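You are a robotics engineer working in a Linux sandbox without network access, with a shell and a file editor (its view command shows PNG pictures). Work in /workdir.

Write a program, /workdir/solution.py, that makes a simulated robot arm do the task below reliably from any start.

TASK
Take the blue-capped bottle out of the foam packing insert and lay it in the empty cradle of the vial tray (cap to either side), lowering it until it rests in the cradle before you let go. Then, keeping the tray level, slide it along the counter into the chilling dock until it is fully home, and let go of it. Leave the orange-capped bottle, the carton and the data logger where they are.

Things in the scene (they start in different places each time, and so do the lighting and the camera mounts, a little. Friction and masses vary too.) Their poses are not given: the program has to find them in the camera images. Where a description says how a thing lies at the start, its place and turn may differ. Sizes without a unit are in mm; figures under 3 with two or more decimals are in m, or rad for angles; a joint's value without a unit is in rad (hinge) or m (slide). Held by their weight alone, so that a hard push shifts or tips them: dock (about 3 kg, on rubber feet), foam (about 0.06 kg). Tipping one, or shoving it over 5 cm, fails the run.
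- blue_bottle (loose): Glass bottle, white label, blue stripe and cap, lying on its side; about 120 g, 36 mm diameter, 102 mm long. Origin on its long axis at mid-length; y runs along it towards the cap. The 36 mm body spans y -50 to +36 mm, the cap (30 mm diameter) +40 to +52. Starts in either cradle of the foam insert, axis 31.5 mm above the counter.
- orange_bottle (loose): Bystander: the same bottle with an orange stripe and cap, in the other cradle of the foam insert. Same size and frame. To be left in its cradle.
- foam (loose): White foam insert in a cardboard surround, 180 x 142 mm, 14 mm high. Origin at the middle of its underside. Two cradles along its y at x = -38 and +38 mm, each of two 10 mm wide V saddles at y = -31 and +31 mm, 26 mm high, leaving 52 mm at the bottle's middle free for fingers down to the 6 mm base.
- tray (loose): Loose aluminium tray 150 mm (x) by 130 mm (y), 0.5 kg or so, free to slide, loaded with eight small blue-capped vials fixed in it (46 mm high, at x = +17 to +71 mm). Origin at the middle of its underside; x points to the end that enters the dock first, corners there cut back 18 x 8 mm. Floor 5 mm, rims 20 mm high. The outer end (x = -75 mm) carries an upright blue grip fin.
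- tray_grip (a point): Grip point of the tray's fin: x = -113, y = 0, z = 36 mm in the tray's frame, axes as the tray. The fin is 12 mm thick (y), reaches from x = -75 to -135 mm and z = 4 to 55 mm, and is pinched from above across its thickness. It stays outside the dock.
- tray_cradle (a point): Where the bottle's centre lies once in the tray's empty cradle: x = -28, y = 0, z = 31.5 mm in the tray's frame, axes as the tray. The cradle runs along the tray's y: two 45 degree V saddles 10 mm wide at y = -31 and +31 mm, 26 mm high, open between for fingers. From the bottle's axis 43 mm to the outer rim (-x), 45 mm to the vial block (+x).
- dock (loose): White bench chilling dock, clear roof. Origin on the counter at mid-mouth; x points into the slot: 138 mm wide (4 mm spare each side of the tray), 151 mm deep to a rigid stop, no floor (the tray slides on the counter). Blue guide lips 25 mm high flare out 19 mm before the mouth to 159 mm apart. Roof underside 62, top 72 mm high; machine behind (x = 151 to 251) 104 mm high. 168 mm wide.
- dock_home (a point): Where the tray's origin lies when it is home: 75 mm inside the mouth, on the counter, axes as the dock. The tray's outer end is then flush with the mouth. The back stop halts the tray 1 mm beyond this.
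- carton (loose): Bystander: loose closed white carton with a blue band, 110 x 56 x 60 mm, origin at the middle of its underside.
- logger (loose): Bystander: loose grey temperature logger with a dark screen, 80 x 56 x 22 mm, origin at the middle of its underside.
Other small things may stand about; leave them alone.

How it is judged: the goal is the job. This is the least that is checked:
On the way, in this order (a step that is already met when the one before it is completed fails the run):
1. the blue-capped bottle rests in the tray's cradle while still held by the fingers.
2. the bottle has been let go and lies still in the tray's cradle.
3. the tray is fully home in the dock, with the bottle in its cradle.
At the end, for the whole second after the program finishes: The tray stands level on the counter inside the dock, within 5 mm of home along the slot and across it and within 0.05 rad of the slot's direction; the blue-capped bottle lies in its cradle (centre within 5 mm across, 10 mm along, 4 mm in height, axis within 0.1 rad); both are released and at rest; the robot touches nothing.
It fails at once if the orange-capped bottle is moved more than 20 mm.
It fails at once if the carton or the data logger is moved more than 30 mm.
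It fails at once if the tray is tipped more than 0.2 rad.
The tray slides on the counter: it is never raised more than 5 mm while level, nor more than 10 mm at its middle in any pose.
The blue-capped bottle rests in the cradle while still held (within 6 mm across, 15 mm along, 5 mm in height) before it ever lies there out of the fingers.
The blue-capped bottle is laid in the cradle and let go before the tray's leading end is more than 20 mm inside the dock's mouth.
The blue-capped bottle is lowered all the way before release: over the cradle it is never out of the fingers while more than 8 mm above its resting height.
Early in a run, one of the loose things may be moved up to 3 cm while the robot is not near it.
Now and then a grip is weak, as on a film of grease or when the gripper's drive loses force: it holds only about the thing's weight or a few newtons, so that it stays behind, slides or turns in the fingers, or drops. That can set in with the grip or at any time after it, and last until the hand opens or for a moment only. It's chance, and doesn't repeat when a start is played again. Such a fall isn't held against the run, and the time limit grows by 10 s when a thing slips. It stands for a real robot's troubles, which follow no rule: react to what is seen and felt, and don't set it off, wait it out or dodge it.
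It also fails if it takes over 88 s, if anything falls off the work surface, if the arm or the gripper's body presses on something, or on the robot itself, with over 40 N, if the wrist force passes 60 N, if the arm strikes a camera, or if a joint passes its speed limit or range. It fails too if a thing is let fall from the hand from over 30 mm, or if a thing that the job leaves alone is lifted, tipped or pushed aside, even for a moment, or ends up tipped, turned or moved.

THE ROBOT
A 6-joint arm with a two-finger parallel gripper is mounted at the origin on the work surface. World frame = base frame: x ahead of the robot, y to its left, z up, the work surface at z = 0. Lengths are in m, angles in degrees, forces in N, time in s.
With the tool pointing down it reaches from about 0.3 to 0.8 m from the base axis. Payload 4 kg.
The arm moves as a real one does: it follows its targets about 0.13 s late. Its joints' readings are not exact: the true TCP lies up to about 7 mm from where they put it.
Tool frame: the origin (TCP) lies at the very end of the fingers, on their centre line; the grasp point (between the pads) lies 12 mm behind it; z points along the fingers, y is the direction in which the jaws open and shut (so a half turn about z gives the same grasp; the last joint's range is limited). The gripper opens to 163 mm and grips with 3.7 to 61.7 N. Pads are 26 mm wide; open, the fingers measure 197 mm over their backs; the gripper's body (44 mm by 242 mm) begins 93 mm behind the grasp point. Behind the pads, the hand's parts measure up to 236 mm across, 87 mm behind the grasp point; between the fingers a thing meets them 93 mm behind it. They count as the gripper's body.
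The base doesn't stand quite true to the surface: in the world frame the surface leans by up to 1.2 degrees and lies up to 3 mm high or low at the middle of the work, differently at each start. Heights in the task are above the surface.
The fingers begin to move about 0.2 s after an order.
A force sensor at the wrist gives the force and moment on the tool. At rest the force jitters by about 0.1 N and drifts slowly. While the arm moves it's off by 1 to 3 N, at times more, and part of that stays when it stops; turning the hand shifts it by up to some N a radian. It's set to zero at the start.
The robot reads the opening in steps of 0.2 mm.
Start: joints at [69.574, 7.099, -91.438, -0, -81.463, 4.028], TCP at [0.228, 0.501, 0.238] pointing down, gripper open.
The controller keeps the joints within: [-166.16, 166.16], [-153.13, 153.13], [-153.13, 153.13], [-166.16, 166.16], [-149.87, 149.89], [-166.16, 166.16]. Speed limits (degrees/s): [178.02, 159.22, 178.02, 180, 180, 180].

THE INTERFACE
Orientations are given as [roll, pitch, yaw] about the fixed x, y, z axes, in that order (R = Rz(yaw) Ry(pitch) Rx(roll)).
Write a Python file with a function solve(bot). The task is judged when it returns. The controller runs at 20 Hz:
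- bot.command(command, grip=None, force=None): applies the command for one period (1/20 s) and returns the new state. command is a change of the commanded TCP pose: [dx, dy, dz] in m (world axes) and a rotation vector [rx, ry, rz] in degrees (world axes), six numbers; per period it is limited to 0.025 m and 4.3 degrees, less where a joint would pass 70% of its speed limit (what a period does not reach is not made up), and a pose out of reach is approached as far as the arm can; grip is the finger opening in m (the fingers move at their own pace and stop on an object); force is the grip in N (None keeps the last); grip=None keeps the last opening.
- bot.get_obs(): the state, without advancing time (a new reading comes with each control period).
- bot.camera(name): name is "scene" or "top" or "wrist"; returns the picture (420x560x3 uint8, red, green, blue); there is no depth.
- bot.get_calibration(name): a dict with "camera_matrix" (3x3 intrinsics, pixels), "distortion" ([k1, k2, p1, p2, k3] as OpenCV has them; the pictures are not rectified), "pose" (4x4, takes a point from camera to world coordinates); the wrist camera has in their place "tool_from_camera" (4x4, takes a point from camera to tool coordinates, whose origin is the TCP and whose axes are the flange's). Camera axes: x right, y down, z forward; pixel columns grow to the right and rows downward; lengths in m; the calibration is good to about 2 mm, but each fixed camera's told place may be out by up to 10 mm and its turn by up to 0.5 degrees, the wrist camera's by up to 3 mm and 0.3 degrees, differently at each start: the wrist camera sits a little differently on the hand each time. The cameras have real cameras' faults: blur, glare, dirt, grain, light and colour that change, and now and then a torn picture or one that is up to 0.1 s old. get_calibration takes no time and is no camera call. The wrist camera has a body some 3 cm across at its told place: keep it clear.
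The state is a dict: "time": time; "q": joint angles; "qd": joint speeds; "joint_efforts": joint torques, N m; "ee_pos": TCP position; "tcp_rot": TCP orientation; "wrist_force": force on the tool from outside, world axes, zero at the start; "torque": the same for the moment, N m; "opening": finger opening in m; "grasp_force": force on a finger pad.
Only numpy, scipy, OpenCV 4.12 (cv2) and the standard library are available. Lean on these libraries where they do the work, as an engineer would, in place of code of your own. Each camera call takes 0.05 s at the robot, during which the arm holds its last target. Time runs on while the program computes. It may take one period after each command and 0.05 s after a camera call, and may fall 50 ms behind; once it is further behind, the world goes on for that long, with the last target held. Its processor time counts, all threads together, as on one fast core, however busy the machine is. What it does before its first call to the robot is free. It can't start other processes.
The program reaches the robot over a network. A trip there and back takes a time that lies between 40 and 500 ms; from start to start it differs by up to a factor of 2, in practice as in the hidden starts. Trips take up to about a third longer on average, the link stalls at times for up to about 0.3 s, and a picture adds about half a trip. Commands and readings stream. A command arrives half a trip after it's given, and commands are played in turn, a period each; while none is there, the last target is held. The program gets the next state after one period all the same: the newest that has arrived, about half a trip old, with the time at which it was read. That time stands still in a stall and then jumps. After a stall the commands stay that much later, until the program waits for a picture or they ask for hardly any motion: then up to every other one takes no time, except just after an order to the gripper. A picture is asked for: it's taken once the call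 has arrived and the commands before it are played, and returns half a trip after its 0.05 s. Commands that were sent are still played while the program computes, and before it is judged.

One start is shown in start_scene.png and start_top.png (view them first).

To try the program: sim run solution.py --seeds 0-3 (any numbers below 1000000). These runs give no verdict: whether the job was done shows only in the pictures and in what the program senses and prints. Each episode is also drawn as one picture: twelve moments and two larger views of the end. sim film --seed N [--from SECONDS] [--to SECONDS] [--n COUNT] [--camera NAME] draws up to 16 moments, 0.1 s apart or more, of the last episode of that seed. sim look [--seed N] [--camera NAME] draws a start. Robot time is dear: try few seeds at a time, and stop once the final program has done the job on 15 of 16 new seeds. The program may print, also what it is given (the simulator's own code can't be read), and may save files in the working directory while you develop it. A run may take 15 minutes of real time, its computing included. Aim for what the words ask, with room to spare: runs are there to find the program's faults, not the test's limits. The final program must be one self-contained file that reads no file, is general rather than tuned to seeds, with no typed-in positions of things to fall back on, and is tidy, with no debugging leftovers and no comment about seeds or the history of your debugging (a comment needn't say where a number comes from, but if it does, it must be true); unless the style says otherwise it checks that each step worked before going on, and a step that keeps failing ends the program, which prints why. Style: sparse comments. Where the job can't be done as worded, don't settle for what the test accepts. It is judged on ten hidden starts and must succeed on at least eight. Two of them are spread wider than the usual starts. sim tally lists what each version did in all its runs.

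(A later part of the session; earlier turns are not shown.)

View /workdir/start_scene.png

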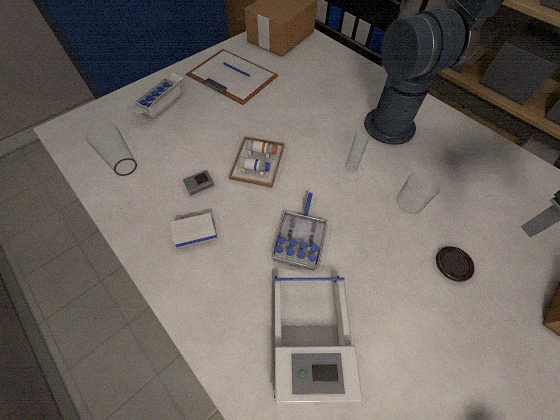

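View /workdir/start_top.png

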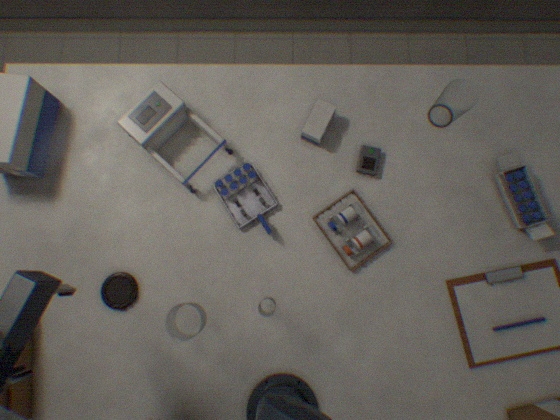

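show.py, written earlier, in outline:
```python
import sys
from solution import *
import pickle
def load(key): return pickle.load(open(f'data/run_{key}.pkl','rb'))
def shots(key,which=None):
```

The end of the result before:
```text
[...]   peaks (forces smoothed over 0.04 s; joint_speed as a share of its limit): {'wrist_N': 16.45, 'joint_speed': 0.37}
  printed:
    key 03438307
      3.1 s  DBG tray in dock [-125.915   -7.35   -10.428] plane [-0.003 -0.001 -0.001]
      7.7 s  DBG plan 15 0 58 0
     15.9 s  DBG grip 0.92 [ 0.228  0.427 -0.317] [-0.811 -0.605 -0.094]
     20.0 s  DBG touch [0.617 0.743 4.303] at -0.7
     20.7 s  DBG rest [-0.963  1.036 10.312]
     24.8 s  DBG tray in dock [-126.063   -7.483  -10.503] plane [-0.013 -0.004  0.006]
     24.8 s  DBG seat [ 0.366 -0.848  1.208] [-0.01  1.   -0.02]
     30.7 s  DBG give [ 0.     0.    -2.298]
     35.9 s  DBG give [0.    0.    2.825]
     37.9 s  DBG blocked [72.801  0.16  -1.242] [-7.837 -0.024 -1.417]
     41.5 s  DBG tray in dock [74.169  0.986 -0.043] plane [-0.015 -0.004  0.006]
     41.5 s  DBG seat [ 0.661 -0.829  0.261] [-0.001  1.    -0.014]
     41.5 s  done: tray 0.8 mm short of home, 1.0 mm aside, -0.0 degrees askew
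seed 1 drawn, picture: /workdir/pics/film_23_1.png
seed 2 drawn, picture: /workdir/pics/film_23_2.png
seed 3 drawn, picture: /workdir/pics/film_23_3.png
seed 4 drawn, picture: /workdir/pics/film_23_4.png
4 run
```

```bash
cd /workdir; python3 show.py 03438307 28 39.5 3;  python3 show.py 03438307 20.5 22.4 3
```

```bash
cd /workdir; cat > dims3.py <<'E'
from show import *
import glob
def dist(v,m,T,found):
    seg=np.concatenate([p(v,T) for p in m.parts]);a,b,c=np.moveaxis(v.project(apply(T,seg)),1,0)
    d=b-a;L=(d**2).sum(1)+1e-9;t=np.clip(((found[:,None]-a)*d).sum(2)/L,0,1);r=found[:,None]-a-t[...,None]*d
    n=d[:,::-1]*(1,-1)/np.sqrt(L)[:,None];n*=np.sign(((a-c)*n).sum(1))[:,None]
    k=np.linalg.norm(r,axis=2).argmin(1);return (r[np.arange(len(k)),k]*n[k]).sum(1)
def fv(d,f):
    k,name,pose,hid,g,sg,T,q=f;v=View(d['shots'][k][1],d['cal']['wrist'],pose);v.hidden=np.unpackbits(hid).reshape(420,560);return v
def dimsfit(build,p0,items,psig):
    x=np.array(p0,float)
    for it in range(3):
        F=[]
        for v,T in items:
            p,nn,f,s=find_edges(v,build(x),T,5);F.append(f[s>0.35*np.percentile(s,75)])
        r=least_squares(lambda x:np.concatenate([dist(v,build(x),T,f) for (v,T),f in zip(items,F)]+[(x-p0)/psig]),x,loss='soft_l1',f_scale=.7,max_nfev=15);x=r.x
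    print(x,np.median(abs(r.fun)));return x
if __name__=='__main__':
  its=[];bs=[]
  for key in ('03476525','03386479','03317060','03438307'):
    d=load(key)
    D=[f for f in d['fits'] if f[1]=='DOCK'];T=[f for f in d['fits'] if f[1]=='TRAY']
    for f in D: print(key,f[0],f[6][:3,3]*1e3,round(f[7],2),'rel to last tray',apply(np.linalg.inv(T[-1][6]),f[6][:3,3])*1e3, 'cam',apply(np.linalg.inv(f[6]),f[2][:3,3])*1e3)
    for f in T: print(key,'   T',f[0],f[6][:3,3]*1e3,round(f[7],2),Rotation.from_matrix(f[6][:3,:3]).as_euler('xyz',degrees=True))
    for f in d['fits']:
        if f[1]=='FOAM': print(key,'   F',f[0],f[6][:3,3]*1e3,round(f[7],2),Rotation.from_matrix(f[6][:3,:3]).as_euler('xyz',degrees=True))
    Tl=T[-1][6];ref=Tl@shift(-.076,apply(np.linalg.inv(Tl),D[-1][6][:3,3])[1])@turn('z',heading(D[-1][6][:3,0])-heading(Tl[:3,0]))
    it=[(fv(d,f),ref) for f in D[-1:]];its+=it
    dimsfit(lambda p:Model([],'blue',[solid(box(p[:2],(-p[2],p[2]),p[3:5]))]),np.array([-1,4,84,70,72]),it,np.array([3,3,2,.1,.1]))
  d=load('03438307');o=[]
  for k in [f[0] for f in d['fits'] if f[1]=='DOCK'][1:]:
    f=[f for f in d['fits'] if f[1]=='DOCK' and f[0]==k][0];v=fv(d,f);u,w=np.int32(v.project(apply(f[6],(0,0,.06))))
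    o.append(cv2.resize(d['shots'][k][1][w-40:w+40,u-140:u+140],None,fx=6,fy=6,interpolation=cv2.INTER_CUBIC))
  cv2.imwrite('v.png',np.vstack(o)[...,::-1])
E
python3 dims3.py
```

View /workdir/v.png

```text
28.02 [449.3  120.82  22.05] [449.54 120.85  36.77] F [ 0.    0.51 -0.45] M [ 0.01  0.01 -0.  ] 50.0 0.0 
28.18 [449.23 120.8   16.92] [449.28 120.75  26.3 ] F [ 0.08  1.27 -0.39] M [-0.01  0.02 -0.01] 50.0 0.0 
28.32 [449.21 120.79  15.67] [448.92 120.62  19.15] F [-0.44 -0.77  0.19] M [0.01 0.02 0.  ] 50.0 0.0 
28.48 [449.21 120.79  15.64] [449.02 120.66  16.04] F [0.22 0.   0.09] M [ 0.01  0.03 -0.  ] 50.0 0.0 
28.62 [449.21 120.79  15.64] [449.39 120.79  15.86] F [ 0.03 -0.07  0.31] M [ 0.01  0.01 -0.  ] 50.0 0.0 
28.77 [449.21 120.79  15.64] [449.44 120.81  15.85] F [ 0.04 -0.17  0.2 ] M [-0.    0.02  0.01] 50.0 0.0 
28.93 [449.21 120.79  15.64] [449.45 120.81  15.85] F [-0.07 -0.1   0.21] M [-0.01  0.03 -0.01] 50.0 0.0 
29.08 [449.21 120.79  15.64] [449.45 120.81  15.85] F [ 0.08 -0.1   0.31] M [-0.02 -0.   -0.  ] 39.3 0.0 
29.23 [449.21 120.79  15.64] [449.45 120.79  15.85] F [ 0.02 -0.37  0.23] M [-0.03  0.    0.01] 12.5 0.1 
29.38 [449.21 120.79  15.64] [449.45 120.81  15.85] F [0.13 0.94 3.34] M [ 0.29  0.02 -0.14] 11.8 45.0 
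29.52 [449.23 120.77  15.65] [449.45 120.81  15.84] F [-0.72  1.26  5.86] M [ 0.37 -0.12 -0.12] 11.8 45.0 
29.68 [449.77 120.11  15.84] [449.45 120.81  15.83] F [-1.05  1.69  7.86] M [ 0.44 -0.21 -0.13] 11.8 45.0 
29.83 [451.07 118.51  16.05] [449.53 120.7   15.83] F [ 0.89 -0.93  6.41] M [-0.03  0.18  0.11] 11.8 44.9 
29.98 [452.46 116.79  16.34] [449.84 119.57  15.68] F [ 2.29  0.42 16.2 ] M [0.26 0.71 0.09] 11.8 44.9 
30.12 [453.86 115.08  16.78] [450.88 117.89  15.69] F [-0.08  2.03 15.14] M [0.45 0.35 0.06] 11.8 44.9 
30.27 [455.25 113.37  17.21] [452.27 116.2   15.71] F [ 1.02  2.09 12.69] M [0.43 0.29 0.05] 11.8 44.9 
30.42 [456.63 111.67  17.59] [453.54 114.58  15.75] F [1.19 1.65 8.82] M [0.38 0.2  0.05] 11.8 44.9 
30.57 [457.49 110.62  17.79] [454.71 112.68  15.78] F [1.58 0.28 6.22] M [0.16 0.27 0.06] 11.8 44.9 
30.73 [457.63 110.56  17.9 ] [455.53 111.    15.79] F [ 1.39 -0.23  0.84] M [-0.02  0.28  0.13] 11.8 44.9 
30.88 [459.19 112.25  17.87] [455.89 110.19  16.16] F [ 0.16 -0.49 -2.12] M [-0.09  0.06  0.13] 11.8 44.9 
31.02 [462.96 116.32  17.77] [456.81 110.47  16.9 ] F [-0.4   0.96 -4.15] M [ 0.1  -0.37 -0.04] 11.8 45.0 
31.18 [466.99 120.68  17.57] [460.58 112.19  17.31] F [-0.37 -0.52 -4.67] M [-0.   -0.6   0.01] 11.8 44.9 
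31.32 [471.03 125.04  17.37] [464.77 116.89  17.24] F [-0.26  0.07 -5.21] M [-0.   -0.59  0.  ] 11.8 44.9 
31.48 [475.06 129.4   17.14] [468.73 122.02  17.13] F [ 0.32  0.23 -5.71] M [ 0.02 -0.6  -0.  ] 11.8 44.9 
31.61 [479.09 133.76  16.9 ] [472.31 126.19  17.13] F [-0.13  0.21 -5.9 ] M [ 0.   -0.61  0.  ] 11.8 44.9 
31.78 [483.12 138.12  16.67] [477.1  131.39  16.98] F [ 0.02  0.37 -5.92] M [ 0.01 -0.62  0.  ] 11.8 44.9 
31.93 [487.16 142.48  16.44] [480.93 135.5   16.78] F [-0.39 -0.17 -6.02] M [-0.01 -0.6  -0.01] 11.8 44.9 
32.08 [491.19 146.84  16.21] [485.02 139.85  16.59] F [-0.39 -0.05 -5.57] M [ 0.03 -0.59  0.01] 11.8 44.9 
32.21 [495.22 151.2   15.97] [488.64 143.72  16.4 ] F [ 0.06 -0.03 -5.33] M [ 0.03 -0.56  0.  ] 11.8 44.9 
32.38 [499.26 155.56  15.75] [493.16 148.55  16.17] F [ 0.02 -0.28 -4.86] M [ 0.04 -0.5  -0.01] 11.8 44.9 
32.52 [503.29 159.92  15.54] [497.21 152.89  15.95] F [-0.93  0.58 -5.26] M [ 0.06 -0.47 -0.01] 11.8 44.9 
32.67 [507.32 164.28  15.36] [501.26 157.23  15.75] F [ 0.16  0.03 -4.53] M [ 0.09 -0.43 -0.  ] 11.8 45.0 
32.83 [511.36 168.64  15.2 ] [505.53 161.81  15.54] F [-0.27  0.17 -4.09] M [ 0.08 -0.4  -0.01] 11.8 45.0 
32.98 [515.39 173.    15.03] [509.24 166.09  15.33] F [-1.22  0.2  -3.91] M [ 0.08 -0.38 -0.02] 11.8 45.0 
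33.12 [519.42 177.36  14.87] [513.01 170.26  15.17] F [-0.49 -0.05 -4.07] M [ 0.12 -0.37 -0.01] 11.8 45.0 
33.27 [523.46 181.72  14.72] [517.25 174.89  14.98] F [-0.82 -0.81 -3.51] M [ 0.09 -0.34 -0.02] 11.8 45.0 
33.43 [527.49 186.08  14.58] [521.49 179.51  14.81] F [-0.1  -0.49 -3.87] M [ 0.12 -0.3  -0.02] 11.8 45.0 
33.58 [531.53 190.44  14.44] [525.29 183.63  14.67] F [-0.36  0.44 -3.79] M [ 0.1  -0.31 -0.02] 11.8 45.0 
33.73 [535.56 194.8   14.3 ] [529.32 188.    14.53] F [ 0.2  -0.21 -3.1 ] M [ 0.09 -0.29 -0.02] 11.8 45.0 
33.84 [539.6  199.16  14.18] [532.46 191.39  14.41] F [ 0.7  -0.12 -3.49] M [ 0.1  -0.27 -0.  ] 11.8 45.0 
33.84 [543.63 203.52  14.04] [532.46 191.39  14.41] F [ 0.7  -0.12 -3.49] M [ 0.1  -0.27 -0.  ] 11.8 45.0 
34.17 [547.66 207.88  13.92] [538.49 197.87  13.97] F [-0.38 -0.42 -2.5 ] M [ 0.07 -0.13 -0.01] 11.8 45.0 
34.33 [551.7  212.24  13.81] [539.98 199.76  14.49] F [-0.98 -0.42 -4.01] M [ 0.1  -0.4  -0.02] 11.8 45.0 
34.47 [555.73 216.6   13.63] [544.43 204.23  14.19] F [-0.25  0.09 -4.37] M [ 0.1  -0.29 -0.02] 11.8 45.0 
34.62 [559.77 220.96  13.52] [548.71 208.88  13.73] F [-0.22 -0.2  -1.97] M [ 0.09 -0.15 -0.02] 11.8 45.0 
34.77 [563.8  225.32  13.42] [552.66 213.17  13.77] F [-0.8   0.49 -3.65] M [ 0.1  -0.22 -0.01] 11.8 45.0 
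34.92 [567.84 229.68  13.27] [556.4  217.37  13.6 ] F [-0.94 -0.11 -3.01] M [ 0.08 -0.2  -0.  ] 11.8 45.0 
35.08 [571.87 234.04  13.17] [560.67 221.94  13.48] F [-0.39 -0.22 -2.63] M [ 0.06 -0.19 -0.01] 11.8 45.0 
35.22 [575.91 238.4   13.07] [564.48 226.04  13.38] F [-0.48 -0.3  -2.74] M [ 0.1  -0.21 -0.  ] 11.8 45.0 
35.38 [579.94 242.76  12.94] [568.74 230.63  13.24] F [-1.33 -0.   -2.98] M [ 0.07 -0.18 -0.01] 11.8 45.0 
35.52 [583.98 247.12  12.84] [572.56 234.73  13.14] F [-0.6  -0.01 -2.54] M [ 0.09 -0.19 -0.02] 11.8 45.0 
35.67 [587.96 251.43  12.74] [576.82 239.32  13.03] F [ 0.07  0.09 -2.91] M [ 0.09 -0.17 -0.01] 11.8 45.0 
35.83 [590.43 254.1   12.66] [580.86 243.67  12.91] F [-0.29 -0.28 -2.73] M [ 0.09 -0.17 -0.01] 11.8 45.0 
35.98 [590.7  254.39  12.64] [584.9  248.01  12.81] F [-1.16 -0.78 -2.8 ] M [ 0.07 -0.17 -0.01] 11.8 45.0 
36.12 [590.7  254.39  12.64] [588.68 252.22  12.64] F [-0.18  0.27 -2.62] M [ 0.07 -0.14 -0.  ] 11.8 45.0 
36.27 [590.7  254.39  12.64] [590.62 254.31  12.43] F [-0.1  -0.2  -1.82] M [ 0.06 -0.07  0.01] 11.8 44.9 
36.42 [590.73 254.41  12.64] [590.68 254.42  12.45] F [ 0.07 -0.14 -2.25] M [ 0.06  0.02 -0.01] 11.8 44.9 
36.57 [590.97 254.68  12.63] [590.68 254.42  12.45] F [ 0.19 -0.1  -2.18] M [0.06 0.01 0.  ] 11.8 44.9 
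36.72 [591.37 255.11  12.62] [590.69 254.43  12.54] F [ 0.26  0.25 -2.79] M [ 0.11  0.02 -0.02] 11.8 44.9 
36.88 [591.77 255.54  12.57] [591.05 254.84  12.93] F [-0.02 -0.05 -3.7 ] M [ 0.04 -0.28 -0.  ] 11.8 44.9 
37.02 [592.17 255.97  12.51] [591.49 255.36  12.68] F [-0.19 -0.13 -3.04] M [ 0.05 -0.2   0.01] 11.8 44.9 
37.18 [592.57 256.41  12.46] [592.   255.85  12.57] F [-0.26  0.04 -3.05] M [ 0.07 -0.17 -0.02] 11.8 45.0 
37.27 [592.97 256.84  12.41] [592.23 256.09  12.54] F [-0.59  0.21 -2.73] M [ 0.07 -0.15 -0.02] 11.8 44.9 
37.48 [593.37 257.27  12.38] [592.61 256.49  12.42] F [-1.23 -0.34 -2.32] M [-0.02 -0.27 -0.02] 11.8 44.9 
37.62 [593.77 257.7   12.37] [592.61 256.49  12.39] F [-1.68 -0.43 -1.98] M [ 0.   -0.32 -0.01] 11.8 45.0 
37.77 [594.17 258.14  12.36] [592.63 256.48  12.36] F [-4.7  -0.7   0.34] M [-0.04 -0.87 -0.07] 11.8 45.0 
37.93 [594.2  258.19  12.34] [592.64 256.48  12.36] F [-9.18 -0.73  2.65] M [-0.13 -1.53 -0.09] 11.8 45.0 
38.08 [592.52 256.57  12.19] [592.63 256.5   12.35] F [-11.96  -1.05   4.52] M [-0.24 -2.01 -0.09] 11.8 45.0 
38.23 [592.52 256.57  12.19] [592.63 256.51  12.35] F [-15.23  -1.66   6.86] M [-0.39 -2.52 -0.1 ] 11.8 45.0 
38.37 [592.52 256.57  12.19] [592.68 256.57  12.35] F [-14.08  -0.69   6.72] M [-0.19 -2.29 -0.12] 11.8 45.0 
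38.53 [592.52 256.57  12.19] [592.68 256.57  12.35] F [-13.49  -0.91   6.16] M [-0.23 -2.14 -0.1 ] 11.8 45.0 
38.67 [592.52 256.57  12.19] [592.68 256.57  12.35] F [-13.44  -0.9    6.15] M [-0.27 -2.14 -0.12] 11.8 45.0 
38.83 [592.52 256.57  12.19] [593.41 257.25  12.39] F [-0.1   0.25 -0.38] M [-0.    0.02 -0.01] 32.9 0.0 
38.98 [592.52 256.57  12.21] [593.16 257.15  12.14] F [ 0.08  0.06 -0.47] M [-0.    0.02  0.  ] 39.8 0.0 
39.12 [592.52 256.57  13.27] [592.64 256.89  12.09] F [ 0.35 -0.   -0.12] M [-0.01  0.02  0.  ] 40.0 0.0 
39.27 [592.52 256.57  18.59] [592.66 256.9   12.56] F [ 0.47  0.29 -0.42] M [-0.01  0.03  0.01] 40.0 0.0 
39.42 [592.52 256.57  30.95] [592.84 256.99  15.09] F [-0.18  0.41 -0.04] M [-0.02  0.06 -0.  ] 40.0 0.0 
20.54 [518.66 170.61  15.93] [519.08 170.82  15.9 ] F [-1.73  0.65  9.2 ] M [ 0.03 -0.15  0.11] 35.7 25.0 
20.68 [518.66 170.61  15.93] [519.08 170.82  15.9 ] F [-1.72  0.6   9.21] M [ 0.04 -0.16  0.11] 35.7 25.0 
20.84 [518.66 170.61  15.93] [519.08 170.82  15.9 ] F [-1.68  0.84  9.21] M [ 0.04 -0.16  0.11] 35.7 25.0 
20.98 [518.66 170.61  15.93] [519.08 170.82  15.89] F [-1.75  0.81  9.28] M [ 0.03 -0.13  0.11] 35.7 25.0 
21.13 [518.66 170.61  15.93] [518.6  170.63  15.52] F [-0.68  0.38  0.3 ] M [ 0.01 -0.    0.  ] 44.9 0.0 
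21.28 [518.66 170.61  16.36] [518.56 170.61  15.49] F [-0.53  0.56  0.23] M [ 0.03 -0.01  0.01] 46.0 0.0 
21.43 [518.66 170.61  19.74] [518.55 170.61  15.48] F [-0.39  0.37  0.33] M [ 0.03 -0.03  0.02] 46.0 0.0 
21.58 [518.66 170.61  29.4 ] [517.83 170.32  15.62] F [-0.99 -0.07  0.4 ] M [ 0.02 -0.01  0.01] 46.0 0.0 
21.73 [518.66 170.61  45.22] [516.06 169.65  20.38] F [-0.67  0.08 -1.17] M [0.01 0.   0.  ] 46.0 0.0 
21.88 [518.66 170.61  62.11] [516.28 169.8   33.97] F [-0.45 -0.1  -0.64] M [-0.    0.01 -0.  ] 46.0 0.0 
22.04 [518.66 170.61  74.12] [518.6  170.81  54.02] F [-1.13  1.83  0.16] M [ 0.03 -0.02  0.01] 46.0 0.0 
22.18 [518.66 170.61  79.29] [519.15 171.1   68.67] F [-0.62  1.62 -0.37] M [ 0.02 -0.01  0.01] 46.0 0.0 
22.33 [518.66 170.61  80.32] [518.97 171.07  77.14] F [ 0.19  1.   -0.41] M [ 0.01 -0.02  0.  ] 46.0 0.0
```

```text
03476525 3 [554.61 282.41  -3.83] 1.0 rel to last tray [-72.08  -2.77   0.31] cam [-12.2  -14.68 376.33]
03476525 7 [553.32 282.28  -4.95] 1.0 rel to last tray [-72.69  -1.66  -0.83] cam [-19.37 -23.63 373.32]
03476525 8 [552.38 280.98  -1.8 ] 0.99 rel to last tray [-74.29  -1.25   2.3 ] cam [109.46 -22.89 324.17]
03476525    T 3 [507.   159.82  -2.5 ] 1.0 [ 0.59  0.12 64.11]
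03476525    T 6 [507.16 159.15  -2.56] 0.97 [ 1.16  0.7  64.18]
03476525    T 7 [506.25 159.86  -3.23] 1.0 [ 0.9   0.55 64.24]
03476525    T 8 [580.15 349.86  -4.96] 1.0 [ 0.85  0.68 67.05]
03476525    F 4 [ 567.16 -302.86   -2.23] 1.0 [ 0.61  1.03 25.21]
03476525    F 5 [ 567.72 -303.02   -2.74] 0.94 [ 0.67  1.29 25.21]
[ 0.4   5.86 83.98 70.   72.  ] 0.12540697661213757
03386479 3 [612.93 226.69  -1.87] 1.0 rel to last tray [-73.2   -0.88   0.28] cam [-11.45 -20.35 362.13]
03386479 7 [612.4  227.27  -2.57] 1.0 rel to last tray [-73.14  -0.11  -0.43] cam [-19.66 -20.07 365.12]
03386479 8 [611.06 226.83  -0.56] 1.0 rel to last tray [-74.37   0.61   1.57] cam [110.09 -20.74 324.23]
03386479    T 3 [517.73 144.35  -2.22] 1.0 [ 0.27 -0.02 33.03]
03386479    T 6 [516.99 143.54  -3.73] 1.0 [ 0.56 -0.31 33.01]
03386479    T 7 [516.92 144.36  -2.92] 1.0 [ 0.59 -0.31 32.91]
03386479    T 8 [661.94 281.08  -1.88] 0.96 [ 0.7  -0.2  47.29]
03386479    F 4 [ 561.71 -244.84   -7.75] 1.0 [ -0.8   -0.46 169.72]
03386479    F 5 [ 562.37 -244.83   -7.18] 0.94 [ -0.99  -0.01 169.69]
[ 0.48  6.26 83.73 70.   72.  ] 0.14309658292528477
03317060 3 [614.38 212.74  -4.88] 1.0 rel to last tray [-73.08  -1.63  -1.2 ] cam [-20.14 -23.58 379.49]
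03317060 7 [613.87 213.2   -5.86] 1.0 rel to last tray [-72.95  -0.95  -2.17] cam [-21.57 -20.86 376.38]
03317060 8 [612.79 211.85  -3.61] 1.0 rel to last tray [-74.66  -0.73   0.08] cam [108.12 -20.29 324.54]
03317060    T 3 [547.4   95.12  -4.3 ] 1.0 [-0.03  0.14 47.63]
03317060    T 6 [548.4   93.97  -4.99] 0.92 [-0.04 -0.45 47.93]
03317060    T 7 [546.85  95.28  -5.33] 1.0 [ 0.   -0.21 47.67]
03317060    T 8 [650.96 276.02  -3.56] 0.86 [ 0.03 -0.1  58.7 ]
03317060    F 4 [ 445.21 -291.53   -7.46] 0.99 [ -0.49   0.24 169.61]
03317060    F 5 [ 444.99 -291.88   -7.92] 0.94 [ -0.62   0.36 169.63]
[ 0.79  6.58 83.28 70.   72.  ] 0.1029340102337877
03438307 3 [621.45 286.22  -4.02] 1.0 rel to last tray [-71.41  -2.03   0.66] cam [-25.49 -13.83 373.36]
03438307 7 [619.79 285.78  -5.23] 1.0 rel to last tray [-72.84  -1.12  -0.58] cam [-20.84 -20.88 369.82]
03438307 8 [618.87 284.87  -2.41] 0.99 rel to last tray [-74.18  -1.03   2.22] cam [106.55 -20.39 325.24]
03438307    T 3 [541.33 188.82  -2.31] 1.0 [ 0.18  0.12 36.79]
03438307    T 6 [540.49 187.57  -1.01] 0.98 [ 0.83  1.57 37.07]
03438307    T 7 [539.68 188.18  -2.7 ] 1.0 [ 0.37  0.89 36.71]
03438307    T 8 [668.42 340.02  -6.02] 1.0 [ 0.64  1.09 47.25]
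03438307    F 4 [ 546.97 -344.18    0.62] 0.98 [ 0.33  0.8  14.92]
03438307    F 5 [ 546.94 -344.3    -0.45] 0.92 [ 0.42  0.98 15.19]
[ 0.47  5.67 83.74 70.   72.  ] 0.15803284832819267
```

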